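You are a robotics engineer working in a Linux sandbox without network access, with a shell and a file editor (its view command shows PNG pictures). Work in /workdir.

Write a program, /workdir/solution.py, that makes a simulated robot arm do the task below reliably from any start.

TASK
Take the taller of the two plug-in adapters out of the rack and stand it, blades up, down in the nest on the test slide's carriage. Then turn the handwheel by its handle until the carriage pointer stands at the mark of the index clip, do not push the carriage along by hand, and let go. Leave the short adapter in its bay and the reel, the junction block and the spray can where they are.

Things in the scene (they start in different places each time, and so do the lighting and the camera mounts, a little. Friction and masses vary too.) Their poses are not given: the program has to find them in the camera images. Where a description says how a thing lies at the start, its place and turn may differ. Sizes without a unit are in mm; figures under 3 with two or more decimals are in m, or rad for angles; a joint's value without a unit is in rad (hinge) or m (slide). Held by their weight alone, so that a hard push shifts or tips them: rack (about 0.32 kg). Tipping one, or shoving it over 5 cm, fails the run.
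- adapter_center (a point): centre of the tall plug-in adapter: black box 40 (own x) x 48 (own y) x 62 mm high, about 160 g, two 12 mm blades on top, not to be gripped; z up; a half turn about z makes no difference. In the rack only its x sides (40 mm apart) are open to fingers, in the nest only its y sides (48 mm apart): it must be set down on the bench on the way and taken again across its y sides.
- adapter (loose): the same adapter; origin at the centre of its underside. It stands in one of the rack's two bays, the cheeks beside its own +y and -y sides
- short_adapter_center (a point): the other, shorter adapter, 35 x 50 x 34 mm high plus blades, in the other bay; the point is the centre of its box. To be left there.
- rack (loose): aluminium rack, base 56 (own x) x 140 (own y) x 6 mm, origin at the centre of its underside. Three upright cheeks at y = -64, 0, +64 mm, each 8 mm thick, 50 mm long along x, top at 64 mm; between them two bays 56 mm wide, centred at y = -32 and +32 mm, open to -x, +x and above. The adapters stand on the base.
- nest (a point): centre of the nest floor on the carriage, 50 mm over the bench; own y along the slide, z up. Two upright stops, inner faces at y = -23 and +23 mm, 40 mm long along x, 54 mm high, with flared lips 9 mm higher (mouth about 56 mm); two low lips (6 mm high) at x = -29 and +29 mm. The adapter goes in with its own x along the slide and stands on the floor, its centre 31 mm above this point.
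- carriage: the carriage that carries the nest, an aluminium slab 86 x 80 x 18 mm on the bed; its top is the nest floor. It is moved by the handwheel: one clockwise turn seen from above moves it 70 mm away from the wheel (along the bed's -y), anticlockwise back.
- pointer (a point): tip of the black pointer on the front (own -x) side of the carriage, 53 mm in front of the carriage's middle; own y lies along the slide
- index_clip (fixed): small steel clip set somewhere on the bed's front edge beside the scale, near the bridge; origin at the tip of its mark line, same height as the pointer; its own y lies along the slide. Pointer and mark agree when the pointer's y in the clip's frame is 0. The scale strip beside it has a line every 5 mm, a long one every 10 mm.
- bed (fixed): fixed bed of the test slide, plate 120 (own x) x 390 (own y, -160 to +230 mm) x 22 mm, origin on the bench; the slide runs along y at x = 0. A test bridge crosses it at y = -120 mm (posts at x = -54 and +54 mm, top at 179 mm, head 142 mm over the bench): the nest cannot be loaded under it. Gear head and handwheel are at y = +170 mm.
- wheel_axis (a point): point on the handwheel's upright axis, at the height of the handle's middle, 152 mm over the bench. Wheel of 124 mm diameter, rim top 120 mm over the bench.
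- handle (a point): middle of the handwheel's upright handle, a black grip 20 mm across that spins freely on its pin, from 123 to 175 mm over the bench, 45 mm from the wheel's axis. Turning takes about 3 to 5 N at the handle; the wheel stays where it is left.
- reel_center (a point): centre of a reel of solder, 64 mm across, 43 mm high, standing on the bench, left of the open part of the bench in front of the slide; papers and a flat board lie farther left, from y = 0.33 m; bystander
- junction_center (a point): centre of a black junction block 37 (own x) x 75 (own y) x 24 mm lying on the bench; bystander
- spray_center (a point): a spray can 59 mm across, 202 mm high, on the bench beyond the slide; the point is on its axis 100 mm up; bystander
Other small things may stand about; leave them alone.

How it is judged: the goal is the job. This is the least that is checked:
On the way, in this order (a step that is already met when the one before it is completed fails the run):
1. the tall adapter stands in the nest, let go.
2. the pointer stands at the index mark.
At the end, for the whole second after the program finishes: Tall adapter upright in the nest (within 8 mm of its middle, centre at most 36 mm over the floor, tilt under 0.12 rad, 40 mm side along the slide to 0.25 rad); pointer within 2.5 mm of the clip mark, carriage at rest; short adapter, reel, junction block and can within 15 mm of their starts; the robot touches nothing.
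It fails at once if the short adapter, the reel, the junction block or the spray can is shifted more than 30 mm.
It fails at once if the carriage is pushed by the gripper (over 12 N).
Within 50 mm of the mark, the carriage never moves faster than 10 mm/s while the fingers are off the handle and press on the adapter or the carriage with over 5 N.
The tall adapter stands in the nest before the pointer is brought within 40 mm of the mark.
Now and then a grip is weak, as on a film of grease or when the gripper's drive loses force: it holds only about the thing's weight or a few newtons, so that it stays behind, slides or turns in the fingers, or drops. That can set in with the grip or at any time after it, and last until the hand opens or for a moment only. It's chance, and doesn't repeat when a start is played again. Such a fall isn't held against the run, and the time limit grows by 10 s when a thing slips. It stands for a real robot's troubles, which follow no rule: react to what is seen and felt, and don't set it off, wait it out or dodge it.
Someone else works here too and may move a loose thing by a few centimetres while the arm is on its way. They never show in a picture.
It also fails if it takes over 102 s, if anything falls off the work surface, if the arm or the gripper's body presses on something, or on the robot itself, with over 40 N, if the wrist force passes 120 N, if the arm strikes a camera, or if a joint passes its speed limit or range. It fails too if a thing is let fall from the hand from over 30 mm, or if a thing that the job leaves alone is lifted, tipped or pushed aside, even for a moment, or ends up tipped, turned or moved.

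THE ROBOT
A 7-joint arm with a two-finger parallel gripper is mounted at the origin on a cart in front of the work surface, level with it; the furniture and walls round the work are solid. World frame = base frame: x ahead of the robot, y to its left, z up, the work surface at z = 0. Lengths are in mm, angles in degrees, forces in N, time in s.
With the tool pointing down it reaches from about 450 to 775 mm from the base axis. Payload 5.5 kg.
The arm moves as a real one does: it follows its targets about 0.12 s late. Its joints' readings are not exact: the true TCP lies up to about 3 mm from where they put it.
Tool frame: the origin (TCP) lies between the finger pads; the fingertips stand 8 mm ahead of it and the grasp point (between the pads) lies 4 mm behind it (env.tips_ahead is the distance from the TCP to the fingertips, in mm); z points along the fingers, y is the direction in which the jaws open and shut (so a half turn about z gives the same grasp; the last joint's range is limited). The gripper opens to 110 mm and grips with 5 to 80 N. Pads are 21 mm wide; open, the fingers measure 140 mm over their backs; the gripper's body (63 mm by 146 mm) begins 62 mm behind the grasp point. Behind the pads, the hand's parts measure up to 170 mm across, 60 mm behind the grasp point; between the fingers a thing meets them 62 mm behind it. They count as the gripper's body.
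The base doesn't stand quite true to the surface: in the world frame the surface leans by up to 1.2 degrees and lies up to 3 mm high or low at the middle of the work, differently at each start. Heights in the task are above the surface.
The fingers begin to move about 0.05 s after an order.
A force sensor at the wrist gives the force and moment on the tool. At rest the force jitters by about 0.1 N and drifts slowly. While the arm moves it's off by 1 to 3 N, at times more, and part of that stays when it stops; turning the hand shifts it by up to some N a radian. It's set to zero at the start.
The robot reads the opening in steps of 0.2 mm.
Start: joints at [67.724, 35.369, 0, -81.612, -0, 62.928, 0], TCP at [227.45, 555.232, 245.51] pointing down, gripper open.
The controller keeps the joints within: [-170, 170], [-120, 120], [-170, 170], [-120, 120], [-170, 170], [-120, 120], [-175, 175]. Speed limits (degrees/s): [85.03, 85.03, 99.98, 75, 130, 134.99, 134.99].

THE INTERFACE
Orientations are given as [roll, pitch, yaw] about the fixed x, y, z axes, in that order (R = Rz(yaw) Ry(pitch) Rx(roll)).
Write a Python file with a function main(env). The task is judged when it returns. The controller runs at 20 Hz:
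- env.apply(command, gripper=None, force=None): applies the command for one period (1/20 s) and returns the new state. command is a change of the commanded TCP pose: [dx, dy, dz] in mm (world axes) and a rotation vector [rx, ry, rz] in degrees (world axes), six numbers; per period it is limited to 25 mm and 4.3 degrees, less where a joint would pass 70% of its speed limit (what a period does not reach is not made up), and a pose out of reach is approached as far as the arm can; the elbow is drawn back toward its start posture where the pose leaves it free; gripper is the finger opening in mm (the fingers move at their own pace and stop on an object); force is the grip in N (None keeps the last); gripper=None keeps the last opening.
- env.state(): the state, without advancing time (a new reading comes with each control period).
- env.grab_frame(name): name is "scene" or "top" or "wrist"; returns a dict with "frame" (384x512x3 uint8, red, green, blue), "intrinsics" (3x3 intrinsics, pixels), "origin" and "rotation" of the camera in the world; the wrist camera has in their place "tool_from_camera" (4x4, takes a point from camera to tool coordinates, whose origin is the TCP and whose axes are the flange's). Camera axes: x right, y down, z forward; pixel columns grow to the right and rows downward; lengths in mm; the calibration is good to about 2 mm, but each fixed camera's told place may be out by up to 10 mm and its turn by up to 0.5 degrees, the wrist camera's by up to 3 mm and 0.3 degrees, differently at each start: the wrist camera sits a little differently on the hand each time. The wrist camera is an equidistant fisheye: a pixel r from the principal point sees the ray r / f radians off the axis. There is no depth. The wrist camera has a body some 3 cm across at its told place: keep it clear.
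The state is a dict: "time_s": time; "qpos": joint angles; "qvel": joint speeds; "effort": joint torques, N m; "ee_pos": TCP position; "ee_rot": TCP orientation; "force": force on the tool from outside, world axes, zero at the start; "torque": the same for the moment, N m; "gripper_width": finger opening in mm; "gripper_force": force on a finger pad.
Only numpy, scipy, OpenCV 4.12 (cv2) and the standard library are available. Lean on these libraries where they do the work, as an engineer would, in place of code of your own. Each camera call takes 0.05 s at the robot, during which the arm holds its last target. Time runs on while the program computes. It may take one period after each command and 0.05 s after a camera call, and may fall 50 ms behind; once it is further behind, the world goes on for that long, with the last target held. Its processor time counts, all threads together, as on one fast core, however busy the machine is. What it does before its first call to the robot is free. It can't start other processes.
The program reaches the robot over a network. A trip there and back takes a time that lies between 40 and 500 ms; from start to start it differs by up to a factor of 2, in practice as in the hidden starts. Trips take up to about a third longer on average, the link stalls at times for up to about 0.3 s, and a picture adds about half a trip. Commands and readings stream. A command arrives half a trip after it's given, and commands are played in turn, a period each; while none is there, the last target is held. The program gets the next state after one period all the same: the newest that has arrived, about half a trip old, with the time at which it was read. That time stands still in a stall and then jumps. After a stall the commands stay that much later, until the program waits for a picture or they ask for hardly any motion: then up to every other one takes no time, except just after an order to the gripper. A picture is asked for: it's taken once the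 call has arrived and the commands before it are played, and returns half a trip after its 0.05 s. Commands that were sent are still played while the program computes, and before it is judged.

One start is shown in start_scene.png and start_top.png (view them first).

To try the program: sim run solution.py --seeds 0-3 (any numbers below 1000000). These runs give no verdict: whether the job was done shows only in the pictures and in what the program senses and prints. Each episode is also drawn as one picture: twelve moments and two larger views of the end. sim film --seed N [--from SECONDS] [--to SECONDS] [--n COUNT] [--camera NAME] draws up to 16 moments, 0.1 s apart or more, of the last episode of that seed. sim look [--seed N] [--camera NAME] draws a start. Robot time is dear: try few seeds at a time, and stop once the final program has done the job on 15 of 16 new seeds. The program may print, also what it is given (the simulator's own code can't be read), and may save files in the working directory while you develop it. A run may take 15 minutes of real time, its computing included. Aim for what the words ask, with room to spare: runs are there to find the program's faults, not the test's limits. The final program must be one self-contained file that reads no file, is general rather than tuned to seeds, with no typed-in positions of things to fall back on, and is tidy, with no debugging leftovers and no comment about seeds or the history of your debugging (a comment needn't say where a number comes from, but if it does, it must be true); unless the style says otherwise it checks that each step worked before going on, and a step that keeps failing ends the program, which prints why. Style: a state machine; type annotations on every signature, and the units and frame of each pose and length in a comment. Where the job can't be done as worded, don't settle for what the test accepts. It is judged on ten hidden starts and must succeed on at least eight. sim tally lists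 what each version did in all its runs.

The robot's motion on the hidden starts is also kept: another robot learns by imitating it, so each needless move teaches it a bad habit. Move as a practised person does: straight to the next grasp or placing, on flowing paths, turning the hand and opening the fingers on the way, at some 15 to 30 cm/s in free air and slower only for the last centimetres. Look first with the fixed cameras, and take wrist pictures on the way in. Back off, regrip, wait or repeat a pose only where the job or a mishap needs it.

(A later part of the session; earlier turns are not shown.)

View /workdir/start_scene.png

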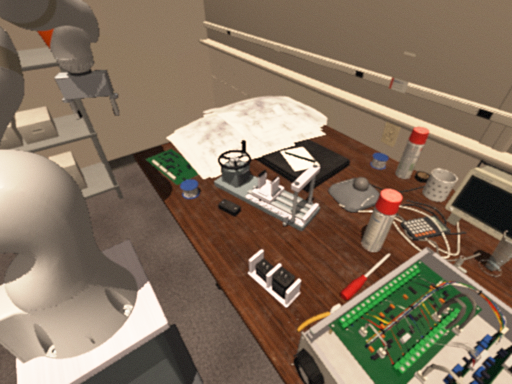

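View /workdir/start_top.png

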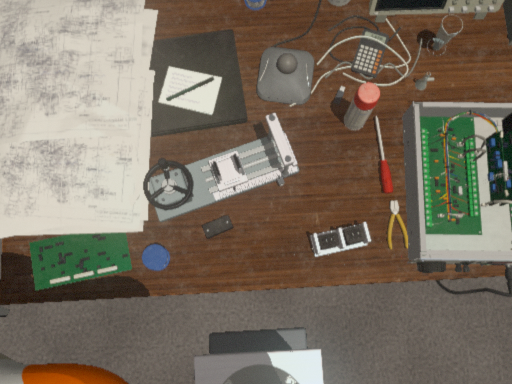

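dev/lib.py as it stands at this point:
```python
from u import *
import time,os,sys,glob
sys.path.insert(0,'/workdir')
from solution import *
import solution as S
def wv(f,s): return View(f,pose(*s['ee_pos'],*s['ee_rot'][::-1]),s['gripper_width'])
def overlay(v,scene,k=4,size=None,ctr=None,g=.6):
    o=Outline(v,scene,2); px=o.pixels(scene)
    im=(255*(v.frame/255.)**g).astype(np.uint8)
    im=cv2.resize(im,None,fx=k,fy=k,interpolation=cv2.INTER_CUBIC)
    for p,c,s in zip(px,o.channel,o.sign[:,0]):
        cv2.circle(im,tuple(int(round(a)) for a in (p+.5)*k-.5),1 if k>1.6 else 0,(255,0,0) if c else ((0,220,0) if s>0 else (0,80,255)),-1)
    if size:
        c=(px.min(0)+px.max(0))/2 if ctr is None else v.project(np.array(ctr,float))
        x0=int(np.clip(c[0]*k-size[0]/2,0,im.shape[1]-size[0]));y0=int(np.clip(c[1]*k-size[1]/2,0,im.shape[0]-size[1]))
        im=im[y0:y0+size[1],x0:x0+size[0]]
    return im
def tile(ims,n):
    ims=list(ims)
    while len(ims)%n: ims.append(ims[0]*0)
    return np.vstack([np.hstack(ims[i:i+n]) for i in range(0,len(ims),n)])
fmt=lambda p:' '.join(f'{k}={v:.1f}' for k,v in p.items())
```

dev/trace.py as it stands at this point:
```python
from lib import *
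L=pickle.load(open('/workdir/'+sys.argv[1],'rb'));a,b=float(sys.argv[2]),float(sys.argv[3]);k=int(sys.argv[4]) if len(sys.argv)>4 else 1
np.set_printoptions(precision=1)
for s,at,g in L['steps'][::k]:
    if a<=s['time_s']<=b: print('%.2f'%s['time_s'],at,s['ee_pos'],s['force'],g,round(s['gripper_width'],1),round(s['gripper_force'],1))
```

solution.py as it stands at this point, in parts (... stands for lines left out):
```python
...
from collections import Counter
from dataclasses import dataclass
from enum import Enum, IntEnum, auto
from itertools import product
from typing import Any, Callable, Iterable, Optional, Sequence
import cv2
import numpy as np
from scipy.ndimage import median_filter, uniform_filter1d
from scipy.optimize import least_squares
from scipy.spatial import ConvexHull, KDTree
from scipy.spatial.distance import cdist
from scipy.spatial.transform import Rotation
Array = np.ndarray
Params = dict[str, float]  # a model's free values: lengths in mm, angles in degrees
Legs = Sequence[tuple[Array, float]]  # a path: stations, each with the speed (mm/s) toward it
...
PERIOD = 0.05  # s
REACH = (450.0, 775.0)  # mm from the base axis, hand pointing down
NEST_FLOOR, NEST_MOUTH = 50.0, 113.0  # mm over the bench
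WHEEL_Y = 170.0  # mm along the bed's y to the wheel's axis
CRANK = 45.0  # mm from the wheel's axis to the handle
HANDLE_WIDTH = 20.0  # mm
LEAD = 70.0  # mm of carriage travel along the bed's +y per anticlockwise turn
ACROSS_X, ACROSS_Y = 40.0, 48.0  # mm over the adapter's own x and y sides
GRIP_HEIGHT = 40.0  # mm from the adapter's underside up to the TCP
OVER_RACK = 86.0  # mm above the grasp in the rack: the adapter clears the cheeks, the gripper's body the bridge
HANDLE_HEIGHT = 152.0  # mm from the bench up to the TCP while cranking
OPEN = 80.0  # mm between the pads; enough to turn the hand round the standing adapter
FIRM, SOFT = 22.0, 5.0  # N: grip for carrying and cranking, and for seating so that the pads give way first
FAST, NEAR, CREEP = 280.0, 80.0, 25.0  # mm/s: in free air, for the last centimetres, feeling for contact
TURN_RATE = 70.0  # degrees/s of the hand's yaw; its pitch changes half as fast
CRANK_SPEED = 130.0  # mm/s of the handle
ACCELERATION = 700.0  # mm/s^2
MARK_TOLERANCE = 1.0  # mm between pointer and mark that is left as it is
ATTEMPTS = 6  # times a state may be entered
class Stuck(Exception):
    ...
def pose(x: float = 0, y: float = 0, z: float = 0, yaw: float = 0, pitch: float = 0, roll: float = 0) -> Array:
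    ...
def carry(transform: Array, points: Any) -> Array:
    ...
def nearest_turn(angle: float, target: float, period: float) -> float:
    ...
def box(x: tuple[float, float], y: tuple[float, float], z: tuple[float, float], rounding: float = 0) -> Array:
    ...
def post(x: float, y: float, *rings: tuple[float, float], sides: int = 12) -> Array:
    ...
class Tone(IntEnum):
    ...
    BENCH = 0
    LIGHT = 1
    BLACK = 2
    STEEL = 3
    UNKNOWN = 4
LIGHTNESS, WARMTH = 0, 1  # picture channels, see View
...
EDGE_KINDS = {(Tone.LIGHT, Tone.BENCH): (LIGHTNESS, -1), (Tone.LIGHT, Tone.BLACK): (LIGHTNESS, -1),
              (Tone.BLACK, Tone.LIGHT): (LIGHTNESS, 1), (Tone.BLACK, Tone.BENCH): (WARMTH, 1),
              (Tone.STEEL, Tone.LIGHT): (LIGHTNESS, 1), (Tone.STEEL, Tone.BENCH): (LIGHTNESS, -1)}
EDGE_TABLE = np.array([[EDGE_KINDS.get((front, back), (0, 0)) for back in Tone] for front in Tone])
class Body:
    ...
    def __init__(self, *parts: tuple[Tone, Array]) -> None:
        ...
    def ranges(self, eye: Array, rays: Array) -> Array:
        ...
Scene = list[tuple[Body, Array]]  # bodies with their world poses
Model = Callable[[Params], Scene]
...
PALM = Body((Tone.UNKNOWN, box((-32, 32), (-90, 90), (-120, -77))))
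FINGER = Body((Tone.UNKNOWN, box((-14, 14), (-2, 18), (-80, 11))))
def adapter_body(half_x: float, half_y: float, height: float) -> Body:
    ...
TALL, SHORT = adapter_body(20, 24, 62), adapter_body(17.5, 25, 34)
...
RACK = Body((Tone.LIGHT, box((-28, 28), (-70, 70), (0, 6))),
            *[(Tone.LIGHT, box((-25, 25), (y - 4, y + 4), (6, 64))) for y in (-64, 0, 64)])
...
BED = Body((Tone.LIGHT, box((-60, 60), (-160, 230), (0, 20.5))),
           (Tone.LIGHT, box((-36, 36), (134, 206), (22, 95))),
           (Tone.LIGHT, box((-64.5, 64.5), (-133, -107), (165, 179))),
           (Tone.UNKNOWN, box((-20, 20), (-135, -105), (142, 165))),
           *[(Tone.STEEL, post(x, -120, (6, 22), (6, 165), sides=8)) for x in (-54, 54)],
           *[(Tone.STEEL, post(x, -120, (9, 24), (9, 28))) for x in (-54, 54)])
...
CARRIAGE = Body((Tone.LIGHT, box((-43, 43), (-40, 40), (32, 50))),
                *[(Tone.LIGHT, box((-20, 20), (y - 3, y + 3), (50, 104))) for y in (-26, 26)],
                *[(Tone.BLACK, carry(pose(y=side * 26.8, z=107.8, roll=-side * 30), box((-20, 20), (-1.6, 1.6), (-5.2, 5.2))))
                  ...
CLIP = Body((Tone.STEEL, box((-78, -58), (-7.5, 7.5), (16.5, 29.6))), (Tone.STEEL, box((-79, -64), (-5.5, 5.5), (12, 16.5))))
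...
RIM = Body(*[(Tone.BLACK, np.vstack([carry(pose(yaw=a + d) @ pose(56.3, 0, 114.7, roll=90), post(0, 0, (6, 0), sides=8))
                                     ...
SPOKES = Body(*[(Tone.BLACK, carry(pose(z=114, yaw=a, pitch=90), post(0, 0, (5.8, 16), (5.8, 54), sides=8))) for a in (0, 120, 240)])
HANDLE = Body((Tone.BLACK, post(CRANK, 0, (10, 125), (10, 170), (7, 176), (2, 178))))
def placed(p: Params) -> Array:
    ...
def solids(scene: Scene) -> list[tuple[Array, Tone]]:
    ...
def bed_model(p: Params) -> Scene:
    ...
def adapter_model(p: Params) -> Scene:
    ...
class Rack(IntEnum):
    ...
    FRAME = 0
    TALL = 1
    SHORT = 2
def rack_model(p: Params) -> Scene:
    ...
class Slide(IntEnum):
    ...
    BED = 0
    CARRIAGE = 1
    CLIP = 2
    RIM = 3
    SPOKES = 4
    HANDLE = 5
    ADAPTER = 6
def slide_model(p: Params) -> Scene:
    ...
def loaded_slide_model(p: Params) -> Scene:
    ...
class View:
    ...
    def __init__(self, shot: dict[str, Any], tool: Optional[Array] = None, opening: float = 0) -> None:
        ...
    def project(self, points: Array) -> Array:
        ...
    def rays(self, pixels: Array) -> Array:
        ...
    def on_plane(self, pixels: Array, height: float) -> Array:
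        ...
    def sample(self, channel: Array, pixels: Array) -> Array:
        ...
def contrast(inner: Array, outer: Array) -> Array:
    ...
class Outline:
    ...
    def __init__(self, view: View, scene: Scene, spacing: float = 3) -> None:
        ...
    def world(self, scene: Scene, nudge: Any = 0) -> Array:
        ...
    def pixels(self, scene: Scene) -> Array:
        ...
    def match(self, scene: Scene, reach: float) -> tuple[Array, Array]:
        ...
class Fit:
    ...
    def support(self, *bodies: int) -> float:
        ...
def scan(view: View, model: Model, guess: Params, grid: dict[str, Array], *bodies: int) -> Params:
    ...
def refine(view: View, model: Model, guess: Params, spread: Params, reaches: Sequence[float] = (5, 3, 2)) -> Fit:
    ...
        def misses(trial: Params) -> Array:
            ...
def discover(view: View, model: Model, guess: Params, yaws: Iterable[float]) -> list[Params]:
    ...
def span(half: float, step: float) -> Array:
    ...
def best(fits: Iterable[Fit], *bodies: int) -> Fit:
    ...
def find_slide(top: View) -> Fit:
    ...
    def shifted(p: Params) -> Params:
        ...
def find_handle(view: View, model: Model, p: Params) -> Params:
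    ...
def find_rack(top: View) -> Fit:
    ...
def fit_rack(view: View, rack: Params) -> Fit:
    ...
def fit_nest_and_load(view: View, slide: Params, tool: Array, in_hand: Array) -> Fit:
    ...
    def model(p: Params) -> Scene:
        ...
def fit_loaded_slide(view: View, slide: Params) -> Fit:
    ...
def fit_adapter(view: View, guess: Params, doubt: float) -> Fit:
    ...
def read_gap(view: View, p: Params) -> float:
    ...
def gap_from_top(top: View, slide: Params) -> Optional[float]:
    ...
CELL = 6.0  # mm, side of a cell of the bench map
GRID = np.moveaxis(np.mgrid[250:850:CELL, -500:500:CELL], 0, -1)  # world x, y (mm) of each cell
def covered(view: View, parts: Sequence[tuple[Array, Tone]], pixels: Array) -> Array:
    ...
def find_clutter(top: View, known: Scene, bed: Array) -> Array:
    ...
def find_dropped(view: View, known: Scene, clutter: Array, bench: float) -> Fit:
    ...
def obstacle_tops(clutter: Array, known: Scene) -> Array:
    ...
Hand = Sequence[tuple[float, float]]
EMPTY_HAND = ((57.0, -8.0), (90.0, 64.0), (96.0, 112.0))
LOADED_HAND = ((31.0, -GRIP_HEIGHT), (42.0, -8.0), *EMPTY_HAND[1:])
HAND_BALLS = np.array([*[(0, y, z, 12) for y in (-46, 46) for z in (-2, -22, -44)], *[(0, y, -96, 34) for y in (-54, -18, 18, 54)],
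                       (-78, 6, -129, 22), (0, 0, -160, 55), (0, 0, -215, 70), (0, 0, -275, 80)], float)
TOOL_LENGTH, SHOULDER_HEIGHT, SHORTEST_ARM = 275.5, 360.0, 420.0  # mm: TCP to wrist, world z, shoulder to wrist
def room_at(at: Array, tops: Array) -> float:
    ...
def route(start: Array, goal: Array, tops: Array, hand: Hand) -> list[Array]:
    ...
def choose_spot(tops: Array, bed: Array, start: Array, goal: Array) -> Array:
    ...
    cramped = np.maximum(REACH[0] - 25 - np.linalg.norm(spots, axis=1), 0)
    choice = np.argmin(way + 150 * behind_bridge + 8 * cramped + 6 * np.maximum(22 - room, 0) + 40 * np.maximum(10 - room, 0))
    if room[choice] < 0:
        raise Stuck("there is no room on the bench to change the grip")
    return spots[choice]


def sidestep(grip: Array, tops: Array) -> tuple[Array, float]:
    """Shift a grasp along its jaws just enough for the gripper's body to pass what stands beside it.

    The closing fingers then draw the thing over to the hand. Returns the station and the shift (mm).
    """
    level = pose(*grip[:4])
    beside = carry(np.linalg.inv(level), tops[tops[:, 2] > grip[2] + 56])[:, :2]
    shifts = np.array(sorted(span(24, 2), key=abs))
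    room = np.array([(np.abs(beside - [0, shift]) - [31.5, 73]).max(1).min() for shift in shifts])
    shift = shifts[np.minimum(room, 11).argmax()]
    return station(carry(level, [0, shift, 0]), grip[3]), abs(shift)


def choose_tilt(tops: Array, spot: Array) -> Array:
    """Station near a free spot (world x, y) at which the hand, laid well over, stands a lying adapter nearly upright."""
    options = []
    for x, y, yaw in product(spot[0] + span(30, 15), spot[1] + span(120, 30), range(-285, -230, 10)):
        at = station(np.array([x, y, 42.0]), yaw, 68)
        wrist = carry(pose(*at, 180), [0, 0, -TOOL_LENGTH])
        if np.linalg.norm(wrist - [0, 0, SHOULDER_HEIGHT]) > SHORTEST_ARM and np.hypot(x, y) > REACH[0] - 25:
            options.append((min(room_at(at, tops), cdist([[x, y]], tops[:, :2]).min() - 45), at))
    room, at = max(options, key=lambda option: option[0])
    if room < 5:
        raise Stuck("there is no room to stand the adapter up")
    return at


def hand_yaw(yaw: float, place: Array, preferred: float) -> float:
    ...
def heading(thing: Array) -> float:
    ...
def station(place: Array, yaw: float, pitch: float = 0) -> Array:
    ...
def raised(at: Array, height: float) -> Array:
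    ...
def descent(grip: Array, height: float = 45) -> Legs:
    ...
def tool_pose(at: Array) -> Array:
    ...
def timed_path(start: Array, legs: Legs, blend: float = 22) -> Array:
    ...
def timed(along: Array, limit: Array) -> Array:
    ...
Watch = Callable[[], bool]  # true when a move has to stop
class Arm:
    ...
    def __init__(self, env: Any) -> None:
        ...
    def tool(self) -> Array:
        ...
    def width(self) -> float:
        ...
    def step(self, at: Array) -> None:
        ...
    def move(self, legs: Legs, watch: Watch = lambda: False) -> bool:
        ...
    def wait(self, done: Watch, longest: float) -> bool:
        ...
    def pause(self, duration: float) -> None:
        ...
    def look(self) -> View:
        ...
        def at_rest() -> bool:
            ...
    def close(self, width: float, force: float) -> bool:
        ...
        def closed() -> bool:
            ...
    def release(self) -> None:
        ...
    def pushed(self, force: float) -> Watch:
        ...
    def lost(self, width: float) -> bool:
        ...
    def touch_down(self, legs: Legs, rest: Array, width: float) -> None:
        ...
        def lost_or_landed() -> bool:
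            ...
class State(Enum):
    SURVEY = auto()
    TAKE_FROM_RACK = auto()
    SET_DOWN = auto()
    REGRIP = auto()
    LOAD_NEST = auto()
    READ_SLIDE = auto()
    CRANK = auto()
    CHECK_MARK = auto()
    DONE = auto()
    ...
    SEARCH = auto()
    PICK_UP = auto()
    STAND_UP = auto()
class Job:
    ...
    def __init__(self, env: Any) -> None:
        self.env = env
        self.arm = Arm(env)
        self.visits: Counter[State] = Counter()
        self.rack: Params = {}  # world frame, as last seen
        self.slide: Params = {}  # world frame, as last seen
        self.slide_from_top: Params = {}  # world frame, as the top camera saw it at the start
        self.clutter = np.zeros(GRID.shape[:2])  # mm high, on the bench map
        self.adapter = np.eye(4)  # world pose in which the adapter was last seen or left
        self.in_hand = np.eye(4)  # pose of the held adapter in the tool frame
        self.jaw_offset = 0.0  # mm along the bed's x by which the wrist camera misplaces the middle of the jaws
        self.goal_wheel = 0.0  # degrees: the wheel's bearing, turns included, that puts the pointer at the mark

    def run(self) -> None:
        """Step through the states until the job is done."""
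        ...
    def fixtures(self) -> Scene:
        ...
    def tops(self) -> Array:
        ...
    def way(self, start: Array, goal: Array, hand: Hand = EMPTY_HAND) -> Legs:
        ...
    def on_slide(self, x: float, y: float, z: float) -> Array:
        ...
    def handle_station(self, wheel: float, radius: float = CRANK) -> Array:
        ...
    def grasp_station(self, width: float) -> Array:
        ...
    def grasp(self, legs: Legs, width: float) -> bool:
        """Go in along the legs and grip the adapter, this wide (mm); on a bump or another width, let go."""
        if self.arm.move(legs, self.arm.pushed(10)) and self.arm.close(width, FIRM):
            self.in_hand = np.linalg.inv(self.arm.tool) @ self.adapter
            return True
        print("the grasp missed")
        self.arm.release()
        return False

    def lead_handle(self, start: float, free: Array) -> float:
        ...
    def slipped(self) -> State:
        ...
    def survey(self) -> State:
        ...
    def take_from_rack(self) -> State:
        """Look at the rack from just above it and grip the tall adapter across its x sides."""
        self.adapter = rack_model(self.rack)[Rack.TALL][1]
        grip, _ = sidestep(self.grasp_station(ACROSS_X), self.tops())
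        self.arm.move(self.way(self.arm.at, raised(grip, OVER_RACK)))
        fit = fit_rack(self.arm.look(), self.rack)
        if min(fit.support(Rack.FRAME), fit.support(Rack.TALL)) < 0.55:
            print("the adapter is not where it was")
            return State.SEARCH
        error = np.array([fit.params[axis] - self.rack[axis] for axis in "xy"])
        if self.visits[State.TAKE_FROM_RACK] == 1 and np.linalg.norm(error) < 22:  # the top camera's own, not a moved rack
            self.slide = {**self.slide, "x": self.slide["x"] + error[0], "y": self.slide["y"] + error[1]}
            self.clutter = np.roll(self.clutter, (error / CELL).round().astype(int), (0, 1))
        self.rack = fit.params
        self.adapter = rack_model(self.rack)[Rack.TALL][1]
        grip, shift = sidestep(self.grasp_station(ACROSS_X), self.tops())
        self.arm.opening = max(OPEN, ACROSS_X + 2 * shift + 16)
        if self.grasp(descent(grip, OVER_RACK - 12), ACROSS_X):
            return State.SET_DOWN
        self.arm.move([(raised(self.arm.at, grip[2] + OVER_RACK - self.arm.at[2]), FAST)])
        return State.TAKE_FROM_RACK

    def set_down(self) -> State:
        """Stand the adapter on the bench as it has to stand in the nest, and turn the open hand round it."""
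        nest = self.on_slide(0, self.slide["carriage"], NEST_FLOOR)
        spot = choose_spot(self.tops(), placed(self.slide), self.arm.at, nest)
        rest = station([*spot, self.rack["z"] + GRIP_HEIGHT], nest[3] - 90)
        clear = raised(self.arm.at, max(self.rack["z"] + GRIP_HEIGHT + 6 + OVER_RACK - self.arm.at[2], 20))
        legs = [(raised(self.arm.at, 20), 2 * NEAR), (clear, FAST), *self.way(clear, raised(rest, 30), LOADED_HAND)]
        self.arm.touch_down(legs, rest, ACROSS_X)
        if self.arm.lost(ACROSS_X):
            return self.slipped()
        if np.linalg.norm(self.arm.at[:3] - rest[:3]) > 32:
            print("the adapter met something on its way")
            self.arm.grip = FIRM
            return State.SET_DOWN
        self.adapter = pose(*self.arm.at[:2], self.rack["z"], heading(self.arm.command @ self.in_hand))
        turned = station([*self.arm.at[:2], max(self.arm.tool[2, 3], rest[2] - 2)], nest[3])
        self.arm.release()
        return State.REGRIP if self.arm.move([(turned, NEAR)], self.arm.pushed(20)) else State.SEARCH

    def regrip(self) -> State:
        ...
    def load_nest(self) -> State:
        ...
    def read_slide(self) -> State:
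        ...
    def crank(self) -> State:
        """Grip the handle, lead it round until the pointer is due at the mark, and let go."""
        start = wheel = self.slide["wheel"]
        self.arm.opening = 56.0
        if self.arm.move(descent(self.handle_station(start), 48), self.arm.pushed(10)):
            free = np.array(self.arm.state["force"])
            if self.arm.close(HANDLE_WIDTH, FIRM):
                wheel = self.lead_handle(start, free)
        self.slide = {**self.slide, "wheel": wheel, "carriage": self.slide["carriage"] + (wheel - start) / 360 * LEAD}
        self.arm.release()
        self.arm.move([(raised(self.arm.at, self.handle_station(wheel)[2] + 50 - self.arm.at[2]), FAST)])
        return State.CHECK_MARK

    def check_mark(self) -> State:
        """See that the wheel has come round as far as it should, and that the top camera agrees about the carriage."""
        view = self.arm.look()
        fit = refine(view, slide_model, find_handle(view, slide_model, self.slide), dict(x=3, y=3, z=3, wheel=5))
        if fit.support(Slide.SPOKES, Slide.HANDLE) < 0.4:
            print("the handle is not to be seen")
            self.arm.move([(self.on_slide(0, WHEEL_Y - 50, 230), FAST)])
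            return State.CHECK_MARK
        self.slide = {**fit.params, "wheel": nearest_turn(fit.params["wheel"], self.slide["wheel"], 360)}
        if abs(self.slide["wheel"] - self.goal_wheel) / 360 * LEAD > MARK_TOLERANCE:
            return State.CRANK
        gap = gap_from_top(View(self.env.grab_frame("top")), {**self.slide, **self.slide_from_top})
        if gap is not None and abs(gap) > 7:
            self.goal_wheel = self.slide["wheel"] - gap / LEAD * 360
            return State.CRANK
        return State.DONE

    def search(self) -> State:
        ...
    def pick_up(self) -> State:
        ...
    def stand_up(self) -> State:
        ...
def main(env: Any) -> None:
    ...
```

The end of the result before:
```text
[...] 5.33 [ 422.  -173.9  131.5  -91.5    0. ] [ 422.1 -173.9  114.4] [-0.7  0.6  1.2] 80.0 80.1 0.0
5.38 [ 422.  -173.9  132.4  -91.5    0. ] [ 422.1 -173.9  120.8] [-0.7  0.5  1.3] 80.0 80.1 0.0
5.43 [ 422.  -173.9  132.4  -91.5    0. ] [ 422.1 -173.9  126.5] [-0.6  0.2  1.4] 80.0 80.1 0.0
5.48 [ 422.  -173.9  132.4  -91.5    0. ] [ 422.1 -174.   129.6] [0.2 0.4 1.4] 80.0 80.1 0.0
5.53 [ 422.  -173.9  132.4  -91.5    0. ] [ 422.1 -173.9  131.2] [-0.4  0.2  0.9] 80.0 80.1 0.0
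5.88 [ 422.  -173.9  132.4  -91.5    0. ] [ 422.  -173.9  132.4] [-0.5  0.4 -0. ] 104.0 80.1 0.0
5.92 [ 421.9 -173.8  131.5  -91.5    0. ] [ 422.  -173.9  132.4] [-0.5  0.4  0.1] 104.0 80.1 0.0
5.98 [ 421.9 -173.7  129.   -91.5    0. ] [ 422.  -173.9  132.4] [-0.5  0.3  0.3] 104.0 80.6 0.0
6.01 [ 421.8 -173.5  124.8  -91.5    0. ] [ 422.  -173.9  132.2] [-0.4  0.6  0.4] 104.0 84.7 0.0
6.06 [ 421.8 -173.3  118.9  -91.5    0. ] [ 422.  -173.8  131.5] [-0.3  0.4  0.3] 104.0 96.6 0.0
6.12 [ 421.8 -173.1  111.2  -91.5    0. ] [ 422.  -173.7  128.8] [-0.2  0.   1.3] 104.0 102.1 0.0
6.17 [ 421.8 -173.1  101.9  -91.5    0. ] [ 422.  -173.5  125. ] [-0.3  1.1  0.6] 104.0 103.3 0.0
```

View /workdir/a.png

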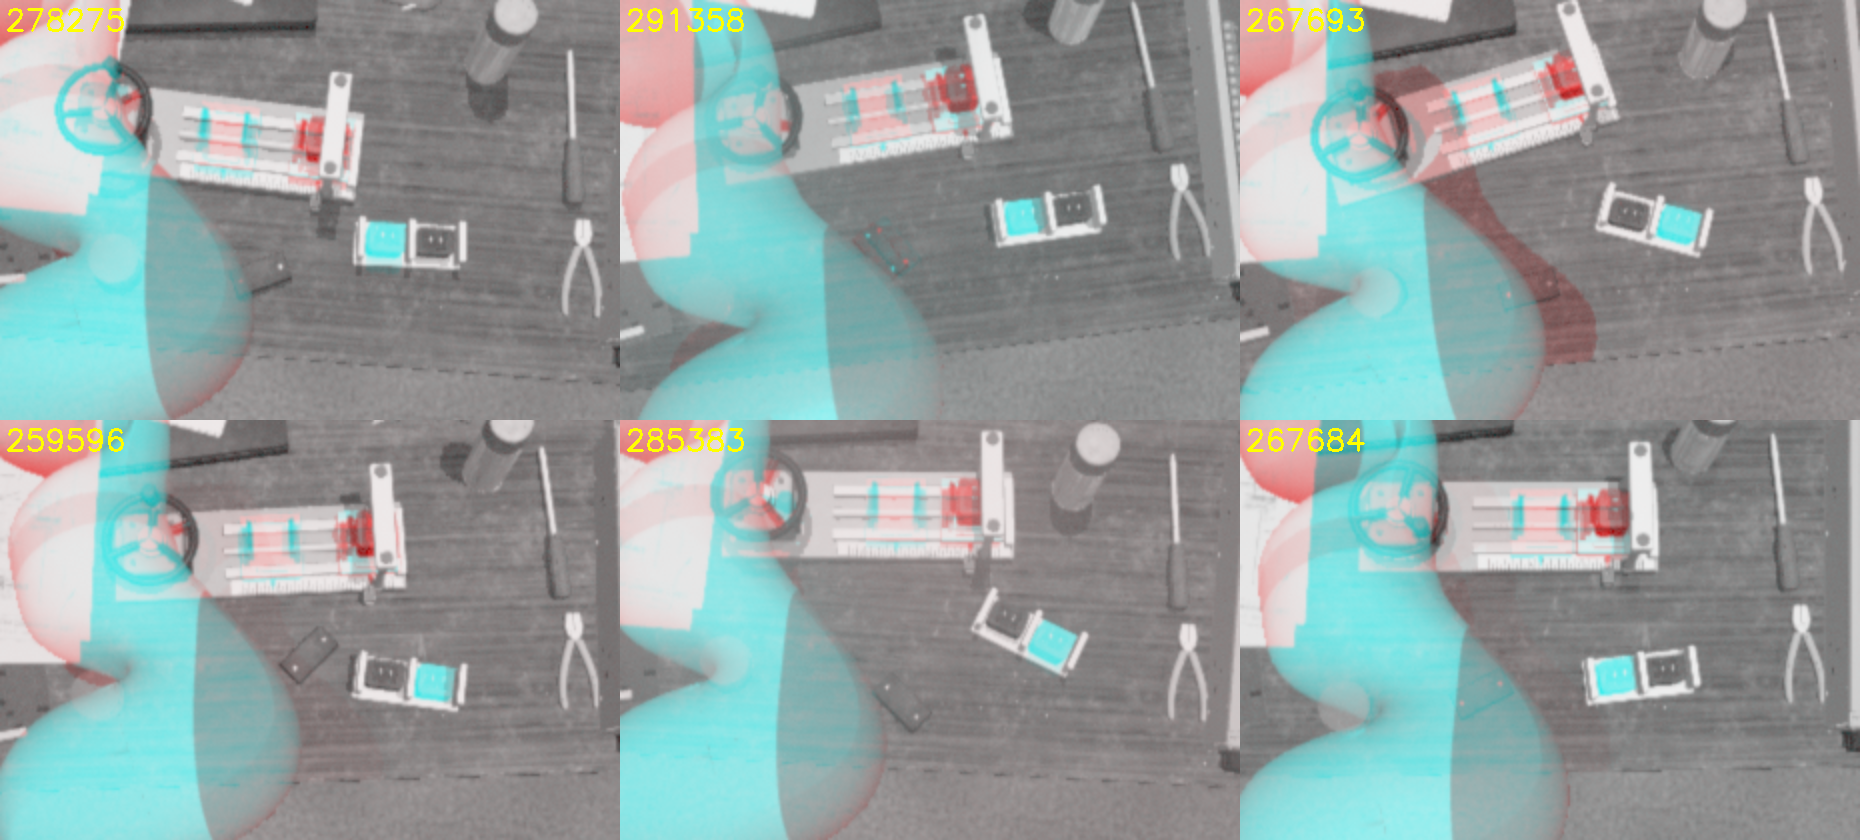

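```bash
cd /workdir/dev && python3 - <<'E'
from lib import *
L=pickle.load(open('../data/r291358.pkl','rb'))
ims=[]
for n,f,s in L['shots'][:7]:
    im=(255*(f['frame']/255.)**.6).astype(np.uint8)
    if n=='top': im=cv2.resize(im[180:300,170:330],(512,384),interpolation=cv2.INTER_CUBIC)
    im=im.copy();cv2.putText(im,'%.1f'%s['time_s'],(5,30),0,1,(255,255,0),2);ims.append(im)
class E:
    def __init__(s,d): s.d=d
    def grab_frame(s,n): return s.d
    def state(s): return dict(ee_pos=np.array([227.45,555.2,245.5]),ee_rot=np.array([180,0,-112.3]),time_s=0)
j=Job(E(L['shots'][0][1]));j.survey();top=View(L['shots'][0][1])
j.adapter=rack_model(j.rack)[1][1];g=j.grasp_station(40);nest=j.on_slide(0,j.slide['carriage'],50);tops=j.tops()
spot=choose_spot(tops,placed(j.slide),g,nest);print(spot)
im=cv2.resize(top.frame,None,fx=2,fy=2);m=j.clutter>0
for p,h in zip(GRID[m],j.clutter[m]): cv2.circle(im,tuple((2*top.project(np.array([*p,10.]))).astype(int)),1,(255,0,255) if h>30 else (0,255,255),-1)
cv2.circle(im,tuple((2*top.project(np.array([*spot,0]))).astype(int)),44,(255,255,0))
ims.append(im[250:634,250:762])
save('../a.png',tile(ims,4))
E
python3 trace.py data/r291358.pkl 6 12 2
```

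View /workdir/a.png

```text
[442. 124.]
6.13 [ 465.3 -168.1   88.8  -87.8    0. ] [ 465.3 -168.1   47.2] [-0.3 -0.6 -0.3] 0.0 39.9 20.0
6.22 [ 465.3 -168.1  107.7  -87.8    0. ] [ 465.2 -168.1   49. ] [-0.7 -0.6 -3.2] 0.0 39.9 19.9
6.33 [ 465.3 -167.2  119.1  -88.5    0. ] [ 465.1 -168.1   56.3] [ 0.3 -0.5 -3.8] 0.0 39.9 19.9
6.42 [ 465.4 -162.4  122.6  -91.9    0. ] [ 465.2 -168.1   70.1] [-0.3 -1.3 -3.5] 0.0 39.9 19.9
6.53 [ 465.4 -153.5  122.   -98.4    0. ] [ 465.4 -168.1   90.9] [-0.3 -0.1 -1.4] 0.0 39.9 19.9
6.62 [ 465.5 -143.9  121.3 -105.4    0. ] [ 465.5 -168.1  106.8] [ 0.3 -0.4  0. ] 0.0 39.9 19.9
6.72 [ 465.5 -134.3  120.6 -112.3    0. ] [ 465.5 -166.6  117.7] [ 0.2 -1.6  0.7] 0.0 39.9 19.9
6.82 [ 465.6 -124.6  119.9 -119.2    0. ] [ 465.4 -162.1  121.4] [-0.3 -1.6 -0.3] 0.0 39.9 19.9
6.93 [ 465.6 -115.   119.2 -126.2    0. ] [ 465.4 -152.3  121.7] [-0.1 -1.3 -0.7] 0.0 39.9 19.9
7.02 [ 465.7 -105.4  118.5 -133.1    0. ] [ 465.4 -144.4  121.2] [-0.1 -0.  -1.7] 0.0 39.9 19.9
7.13 [ 465.7  -95.8  117.7 -140.1    0. ] [ 465.5 -133.2  120.4] [ 0.1 -0.1 -2. ] 0.0 39.9 19.9
7.22 [ 465.8  -86.2  113.  -147.     0. ] [ 465.5 -124.4  119.8] [ 0.6 -1.3 -1.5] 0.0 39.9 19.9
7.32 [ 465.8  -76.6  103.5 -154.     0. ] [ 465.6 -115.6  119.1] [ 0.3 -0.1 -1.1] 0.0 39.9 19.9
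7.41 [ 465.9  -67.    94.  -160.9    0. ] [ 465.6 -106.8  118.5] [-0.4  0.7 -1. ] 0.0 39.9 19.9
7.52 [ 465.9  -57.4   84.5 -167.9    0. ] [465.7 -96.4 117.3] [0.  0.2 0.7] 0.0 39.9 19.9
7.63 [ 466.   -48.6   75.6 -174.3    0. ] [465.9 -85.2 111.1] [ 0.6  0.2 -0.5] 0.0 39.9 19.9
7.72 [ 466.   -44.7   67.6 -177.1    0. ] [465.9 -76.3 103.1] [ 0.  -0.2 -0.7] 0.0 39.9 19.9
7.83 [ 466.   -44.    59.7 -177.6    0. ] [465.9 -65.9  92.9] [ 0.9  0.  -1. ] 0.0 39.9 19.9
7.89 [ 466.   -44.    51.7 -177.6    0. ] [466.  -60.3  87.4] [ 0.1  0.8 -2.3] 0.0 39.9 19.9
8.02 [ 466.   -44.    46.8 -177.6    0. ] [466.  -49.7  76.2] [ 0.6  1.2 -2.2] 0.0 39.9 19.9
8.12 [ 466.   -44.    44.3 -177.6    0. ] [466.  -45.2  67.4] [ 0.7  2.6 -0.8] 0.0 39.9 19.9
8.21 [ 466.   -44.    41.8 -177.6    0. ] [466.  -44.3  60.8] [ 0.   1.2 -1.4] 0.0 40.2 5.0
8.32 [ 466.   -44.    39.3 -177.6    0. ] [466. -44.  52.] [ 0.5  0.8 -1.8] 0.0 40.2 5.0
8.41 [ 466.   -44.    36.9 -177.6    0. ] [465.9 -44.   47.8] [ 0.3  1.  -2. ] 0.0 40.2 5.0
8.53 [ 466.   -44.    34.8 -177.6    0. ] [465.9 -44.   44.3] [ 0.7  0.5 -1.6] 0.0 40.2 5.0
8.62 [ 466.   -44.    34.1 -177.6    0. ] [466. -44.  42.] [1.5 1.1 5.7] 80.0 39.9 5.0
8.72 [ 466.   -44.    34.1 -177.1    0. ] [466.2 -44.   39.7] [0.4 1.  9.5] 80.0 40.2 5.0
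8.81 [ 466.   -44.    34.1 -173.7    0. ] [466.2 -44.   37.4] [0.5 0.9 9. ] 80.0 40.2 5.0
8.93 [ 466.   -44.    34.1 -167.3    0. ] [466.2 -44.   35.1] [1.9 0.7 0.2] 80.0 40.7 0.0
9.03 [ 466.   -44.    34.1 -160.3    0. ] [466.  -44.   34.3] [1.4 0.4 0.3] 80.0 68.0 0.0
9.12 [ 466.   -44.    34.1 -153.4    0. ] [466.  -44.   34.2] [1.2 0.6 0.1] 80.0 78.6 0.1
9.21 [ 466.   -44.    34.1 -146.5    0. ] [466.  -44.   34.1] [ 0.7  0.8 -0.1] 80.0 79.9 0.1
9.32 [ 466.   -44.    34.1 -139.5    0. ] [466.  -44.   34.1] [ 0.8  0.2 -1.1] 80.0 79.9 0.1
9.43 [ 466.   -44.    34.1 -132.6    0. ] [465.9 -44.   34.1] [ 0.3  0.1 -0.1] 80.0 80.1 0.1
9.53 [ 466.   -44.    34.1 -125.7    0. ] [465.9 -44.   34.1] [0.2 0.9 0.2] 80.0 80.1 0.0
9.62 [ 466.   -44.    34.1 -118.7    0. ] [465.9 -44.   34.1] [-0.2  0.7  0.1] 80.0 80.1 0.0
9.72 [ 466.   -44.    34.1 -111.8    0. ] [465.9 -44.   34.1] [0.6 0.3 0.3] 80.0 80.1 0.0
9.82 [ 466.   -44.    34.1 -104.9    0. ] [465.9 -44.   34.1] [-0.8  0.2  0.2] 80.0 80.1 0.0
9.93 [466.  -44.   34.1 -97.9   0. ] [465.9 -44.   34.1] [-0.4  0.1 -0.2] 80.0 80.1 0.0
10.03 [466.  -44.   34.1 -91.5   0. ] [465.9 -44.   34.1] [-0.3  0.4 -0.8] 80.0 80.1 0.0
10.12 [466.  -44.   34.1 -88.1   0. ] [465.9 -44.   34.1] [-0.2  0.4  0.2] 80.0 80.1 0.0
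10.22 [466.  -44.   34.1 -87.6   0. ] [465.9 -44.   34.1] [-0.4 -0.3 -0.1] 80.0 80.1 0.0
10.77 [466.  -44.   34.1 -87.6   0. ] [466.  -44.   34.1] [-0.1 -0.7  0.2] 80.0 80.1 0.0
10.88 [466.  -44.   34.1 -87.6   0. ] [466.  -44.   34.1] [ 0.  -0.7  0.1] 0.0 80.1 0.0
10.97 [466.  -44.   34.1 -87.6   0. ] [466.  -44.   34.1] [ 0.  -0.6  0.1] 0.0 79.4 0.0
11.07 [466.  -44.   34.1 -87.6   0. ] [466.1 -44.   34.2] [-0.1 -0.2  2.1] 0.0 47.9 10.2
11.12 [466.  -44.   34.1 -87.6   0. ] [466.  -44.   34.2] [-0.  -0.7  1.5] 0.0 47.9 20.0
11.12 [466.  -44.   37.6 -87.6   0. ] [466.  -44.   34.2] [-0.  -0.7  1.5] 0.0 47.9 20.0
11.38 [466.2 -43.9  47.7 -87.6   0. ] [466.  -44.   34.2] [ 0.  -0.7  1.6] 0.0 47.9 20.0
11.44 [471.5 -42.3  62.9 -87.6   0. ] [466.  -44.   34.2] [-0.2  0.1  1.9] 0.0 47.9 20.0
11.55 [483.8 -38.6  82.5 -87.6   0. ] [466.  -44.   34.3] [ 0.1 -0.2 -2.1] 0.0 47.9 19.9
11.67 [498.2 -34.2 105.4 -87.6   0. ] [465.8 -44.   38.3] [-0.5 -0.2 -3.5] 0.0 47.9 19.9
11.77 [510.7 -30.4 124.1 -87.6   0. ] [466.6 -43.8  47.9] [-1.4 -0.8 -2.9] 0.0 47.9 19.9
11.88 [527.7 -25.2 136.3 -87.6   0. ] [473.8 -41.7  65.4] [-1.6 -1.  -3. ] 0.0 47.9 19.9
11.95 [550.2 -18.3 149.4 -87.6   0. ] [481.5 -39.4  78.2] [-0.3 -1.3 -2.1] 0.0 47.9 19.9
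```

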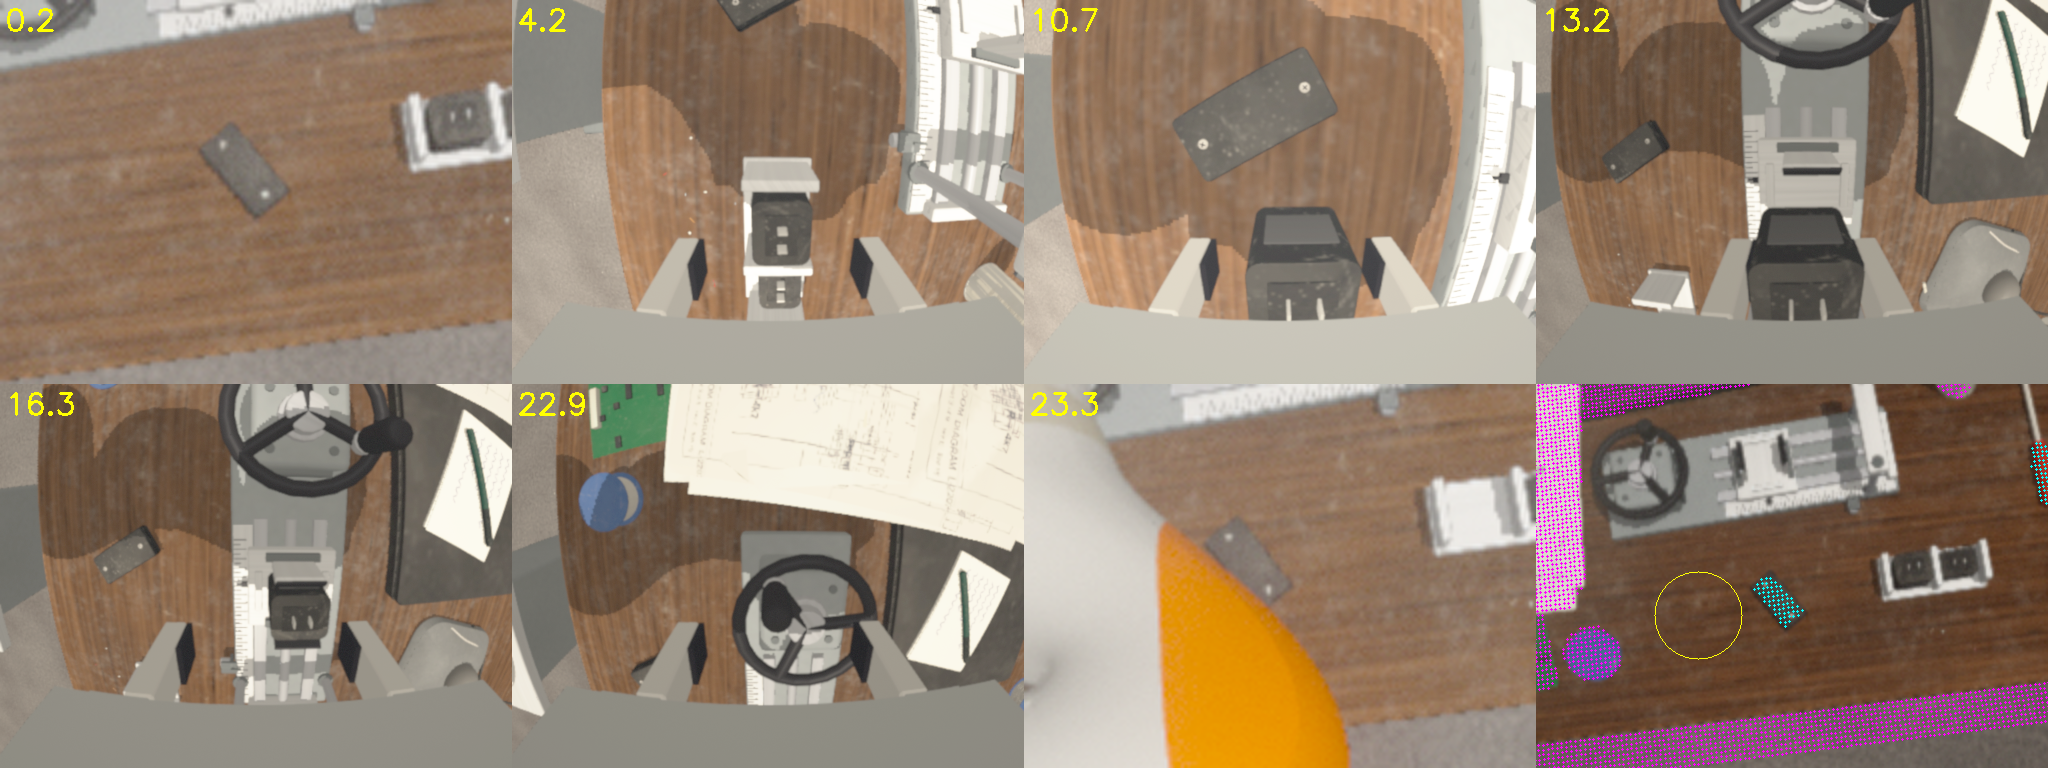

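```bash
cd /workdir/dev && python3 - <<'E'
from lib import *
L=pickle.load(open('../data/r291358.pkl','rb'))
S_=L['shots']
t=View(S_[0][1]);t2=View(S_[6][1])
cv=lambda p:np.array([170+p[0]/3.2,180+p[1]/3.2])-.35
print('top0',t.on_plane(np.array([cv((222,144)),cv((265,194))]),25))
print('top1',t2.on_plane(np.array([cv((1226-1024,539-384)),cv((1268-1024,590-384))]),25))
print('4.2',wv(*S_[1][1:]).on_plane(np.array([[734-512,3.]]),25))
print('10.7',wv(*S_[2][1:]).on_plane(np.array([[1304-1024,88.],[1202-1024,144]]),25))
print('13.2',wv(*S_[3][1:]).on_plane(np.array([[1651-1536,134.],[1614-1536,171]]),25))
E
```

```text
top0 [[470.49  31.37  25.  ]
 [425.47   1.26  25.  ]]
top1 [[463.5   48.69  25.  ]
 [417.86  19.41  25.  ]]
4.2 [[426.88  -7.02  25.  ]]
10.7 [[466.92  39.82  25.  ]
 [419.57  11.98  25.  ]]
13.2 [[471.54  47.56  25.  ]
 [420.68   8.    25.  ]]
```

```bash
cd /workdir/dev && cat > t17.py <<'E'
from lib import *
c=pickle.load(open('../data/c0.pkl','rb'))['top']
shots=[]
for fn in sorted(glob.glob('../data/r*.pkl')):
    shots.append((fn[-10:-4],pickle.load(open(fn,'rb'))['shots'][0][1]))
shots+=[(f[-8:-4],{**c,'frame':cv2.imread(f)[...,::-1].copy()}) for f in sorted(glob.glob('../data/l*.png'))]
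class E:
    def __init__(s,d): s.d=d
    def grab_frame(s,n): return s.d
    def state(s): return dict(ee_pos=np.array([227.45,555.2,245.5]),ee_rot=np.array([180,0,-112.3]),time_s=0)
out={}
for n,sh in shots:
    j=Job(E(sh));j.survey();out[n]=(j.slide,j.rack,j.clutter)
pickle.dump(out,open('../data/surv.pk','wb'))
E
python3 t17.py; cat > t18.py <<'E'
from lib import *
out=pickle.load(open('../data/surv.pk','rb'));rows=[]
for n,(s,r,c) in out.items():
    A=rack_model(r)[1][1];T=np.linalg.inv(A)@placed(s)
    if T[0,3]<0: T=pose(yaw=180)@T
    beam=carry(T,np.array([[x,y,170] for x in np.arange(-64.5,0,1) for y in np.linspace(-133,-107,14)]))
    po=carry(T,[-54,-120,100])
    def d(h):
        k=abs(beam[:,1])<h; return beam[k,0].min() if k.any() else 999
    rows.append((d(36),d(18),n,po[:2].round(),np.hypot(*A[:2,3]).round()))
for r in sorted(rows,key=lambda r:r[0])[:25]: print('%.0f %.0f'%r[:2],*r[2:])
E
python3 t18.py
```

```text
50 999 l122 [59. 46.] 584.0
51 999 l169 [62. 45.] 554.0
56 56 300035 [67. -6.] 469.0
57 57 l166 [67. -7.] 485.0
60 82 l187 [74. 35.] 485.0
60 82 294199 [74. 35.] 481.0
63 88 l185 [76. 33.] 551.0
65 65 l149 [76. -0.] 443.0
66 66 l144 [77. 25.] 501.0
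67 69 l199 [ 82. -14.] 509.0
67 69 l129 [ 78. -28.] 532.0
69 70 l100 [80. 14.] 469.0
76 999 l198 [86. 38.] 547.0
76 999 l109 [86. 45.] 500.0
78 78 l189 [90.  4.] 533.0
81 81 l181 [93. -1.] 563.0
81 81 l124 [96. 12.] 427.0
82 999 l126 [ 90. -49.] 542.0
86 86 l167 [101.  -7.] 469.0
90 999 257948 [96. 47.] 490.0
91 91 l162 [104.  -4.] 508.0
99 103 242898 [110.  32.] 431.0
101 133 l108 [95. 53.] 536.0
106 999 247003 [110. -49.] 410.0
106 999 291358 [117.  32.] 490.0
```

```bash
cd /workdir/dev && cat ed.py; python3 - <<'E'
from ed import *
between('def sidestep(','def choose_tilt(','''def sidestep(grip: Array, tops: Array) -> tuple[Array, float]:
    """Shift a grasp off centre just enough for the gripper's body to pass what stands beside it.

    The closing fingers then draw the thing over to the hand. Returns the station and the shift along the jaws (mm).
    """
    level = pose(*grip[:4])
    beside = carry(np.linalg.inv(level), tops[tops[:, 2] > grip[2] + 56])[:, :2]
    shifts = np.array(sorted(product(span(8, 2), span(24, 2)), key=lambda shift: np.hypot(2 * shift[0], shift[1])))
    room = np.array([(np.abs(beside - shift) - [31.5, 73]).max(1).min() for shift in shifts])
    shift = shifts[(np.minimum(room, 11) - 0.02 * np.arange(len(room)) / len(room) * 50).argmax()]
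    return station(carry(level, [*shift, 0]), grip[3]), abs(shift[1])


''')
done()
E
grep -n "def choose_tilt" -B16 ../solution.py
```

```text
s=open('/workdir/solution.py').read()
def rep(a,b):
    global s
    assert s.count(a)==1,(s.count(a),a)
    s=s.replace(a,b)
def between(a,b,new):
    global s
    i=s.index(a);j=s.index(b,i);s=s[:i]+new+s[j:]
def done(): open('/workdir/solution.py','w').write(s)
653-    return spots[choice]
654-
655-
656-def sidestep(grip: Array, tops: Array) -> tuple[Array, float]:
657-    """Shift a grasp off centre just enough for the gripper's body to pass what stands beside it.
658-
659-    The closing fingers then draw the thing over to the hand. Returns the station and the shift along the jaws (mm).
660-    """
661-    level = pose(*grip[:4])
662-    beside = carry(np.linalg.inv(level), tops[tops[:, 2] > grip[2] + 56])[:, :2]
663-    shifts = np.array(sorted(product(span(8, 2), span(24, 2)), key=lambda shift: np.hypot(2 * shift[0], shift[1])))
664-    room = np.array([(np.abs(beside - shift) - [31.5, 73]).max(1).min() for shift in shifts])
665-    shift = shifts[(np.minimum(room, 11) - 0.02 * np.arange(len(room)) / len(room) * 50).argmax()]
666-    return station(carry(level, [*shift, 0]), grip[3]), abs(shift[1])
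667-
668-
669:def choose_tilt(tops: Array, spot: Array) -> Array:
```

```bash
cd /workdir/dev && python3 - <<'E'
from ed import *
between('    shifts = np.array(sorted(product','    return station(carry(level','''    shifts = np.array(list(product(span(8, 2), span(24, 2))))
    room = np.array([(np.abs(beside - shift) - [31.5, 73]).max(1).min() for shift in shifts])
    shift = shifts[(np.minimum(room, 11) - np.abs(shifts) @ [0.2, 0.1]).argmax()]
''')
rep('''        self.arm.opening = max(OPEN, ACROSS_X + 2 * shift + 16)
        if self.grasp(descent(grip, OVER_RACK - 12), ACROSS_X):
''','''        legs, opening = descent(grip, OVER_RACK - 8), ACROSS_X + 2 * shift + 14
        if opening > OPEN:  # the fingers' backs have to be under the bridge's beam before they open this wide
            self.arm.move([legs[0], (raised(grip, 36), FAST)])
            self.arm.pause(0.1)
            self.arm.opening, self.arm.grip = opening, SOFT
            self.arm.pause(0.15)
            legs = [(grip, NEAR)]
        if self.grasp(legs, ACROSS_X):
''')
rep('''            self.in_hand = np.linalg.inv(self.arm.tool) @ self.adapter
''','''            self.in_hand = np.linalg.inv(self.arm.tool) @ self.adapter
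            self.in_hand[1, 3] = 0  # the jaws centre it
''')
rep('''        self.adapter = pose(*self.arm.at[:2], self.rack["z"], heading(self.arm.command @ self.in_hand))
        turned = station([*self.arm.at[:2], max(''','''        left = self.arm.command @ self.in_hand
        self.adapter = pose(*left[:2, 3], self.rack["z"], heading(left))
        turned = station([*left[:2, 3], max(''')
rep('''            if self.arm.close(HANDLE_WIDTH, FIRM):
                wheel =''','''            if self.arm.close(HANDLE_WIDTH, FIRM):
                self.cranked = True
                wheel =''')
rep('''        self.slide = {**fit.params, "wheel": nearest_turn(fit.params["wheel"], self.slide["wheel"], 360)}
''','''        wheel = nearest_turn(fit.params["wheel"], self.slide["wheel"], 360)
        if not self.cranked:  # the handle was mistaken, and the whole turn is still to be made
            self.goal_wheel += wheel - self.slide["wheel"]
        self.slide = {**fit.params, "wheel": wheel}
''')
rep('''puts the pointer at the mark

''','''puts the pointer at the mark
        self.cranked = False  # whether the handle has been in the hand

''')
done()
E
python3 - <<'E'
from lib import *
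out=pickle.load(open('../data/surv.pk','rb'))
for n,(s,r,c) in out.items():
    A=rack_model(r)[1][1];place=carry(A,[0,0,40]);g=station(place,hand_yaw(heading(A)+90,place,s['yaw']-90))
    rk,_,sh=rack_model(r);tops=obstacle_tops(c,[*slide_model(s),rk,sh])
    t=time.time();g2,shift=sidestep(g,tops);t=time.time()-t
    if np.abs(g2-g).max()>0.01:
        b=carry(np.linalg.inv(pose(*g2[:4])),tops[tops[:,2]>g[2]+56])[:,:2]
        print(n,carry(np.linalg.inv(pose(*g[:4])),g2[:3]).round(),'room %.1f'%(abs(b)-[31.5,73]).max(1).min(),'%.3f'%t)
# rack moved between first and last top picture?
for fn in sorted(glob.glob('../data/r*.pkl')):
    L=pickle.load(open(fn,'rb'));t=[View(x[1]) for x in L['shots'] if x[0]=='top']
    if len(t)<2: continue
    r=out[fn[-10:-4]][1];m=lambda p:rack_model(p)[::2]
    f=refine(t[-1],m,r,dict(x=5,y=5,yaw=5),(2,2));print(fn,'%.1f %.1f %.2f'%(f.params['x']-r['x'],f.params['y']-r['y'],f.support()))
E
```

```text
294199 [  0. -22.   0.] room 11.3 0.018
300035 [  0. -24.   0.] room 9.8 0.016
l100 [ -0. -14.   0.] room 11.4 0.020
l109 [ 0. -6.  0.] room 10.8 0.017
l122 [8. 0. 0.] room 10.3 0.021
l124 [ 0. -6.  0.] room 12.8 0.019
l126 [ 0. -2.  0.] room 12.2 0.021
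l129 [  0. -20.   0.] room 12.3 0.021
l144 [  0. -18.   0.] room 12.7 0.021
l149 [  0. -20.   0.] room 11.3 0.020
l166 [  0. -24.   0.] room 7.6 0.018
l169 [  8. -10.   0.] room 6.2 0.017
l181 [ 0. -4.  0.] room 11.5 0.018
l185 [  0. -18.   0.] room 11.0 0.018
l186 [ 0. -4.  0.] room 11.3 0.021
l187 [  0. -24.   0.] room 11.3 0.018
l189 [ 0. -8.  0.] room 12.0 0.017
l198 [ -0. -12.   0.] room 12.5 0.019
l199 [  0. -18.   0.] room 12.5 0.019
../data/r231219.pkl -0.2 0.3 0.90
../data/r242898.pkl 0.0 0.1 0.85
../data/r245390.pkl 0.2 -0.1 0.94
../data/r247003.pkl -0.2 0.3 0.92
../data/r256860.pkl 0.3 -0.1 0.86
../data/r257948.pkl 0.0 -0.3 0.87
../data/r259596.pkl -0.0 0.2 0.94
../data/r259787.pkl 0.1 0.3 0.79
../data/r265152.pkl 0.2 0.2 0.87
../data/r267684.pkl -0.1 0.6 0.85
../data/r267693.pkl 0.2 0.1 0.94
../data/r278275.pkl -0.1 0.1 0.89
../data/r285383.pkl 0.2 0.1 0.90
../data/r286039.pkl 0.1 0.3 0.90
../data/r291358.pkl 0.0 0.5 0.88
../data/r294199.pkl -0.3 0.5 0.86
../data/r299065.pkl 0.0 0.3 0.88
../data/r299705.pkl 0.3 0.1 0.87
../data/r303453.pkl -0.1 0.2 0.84
```

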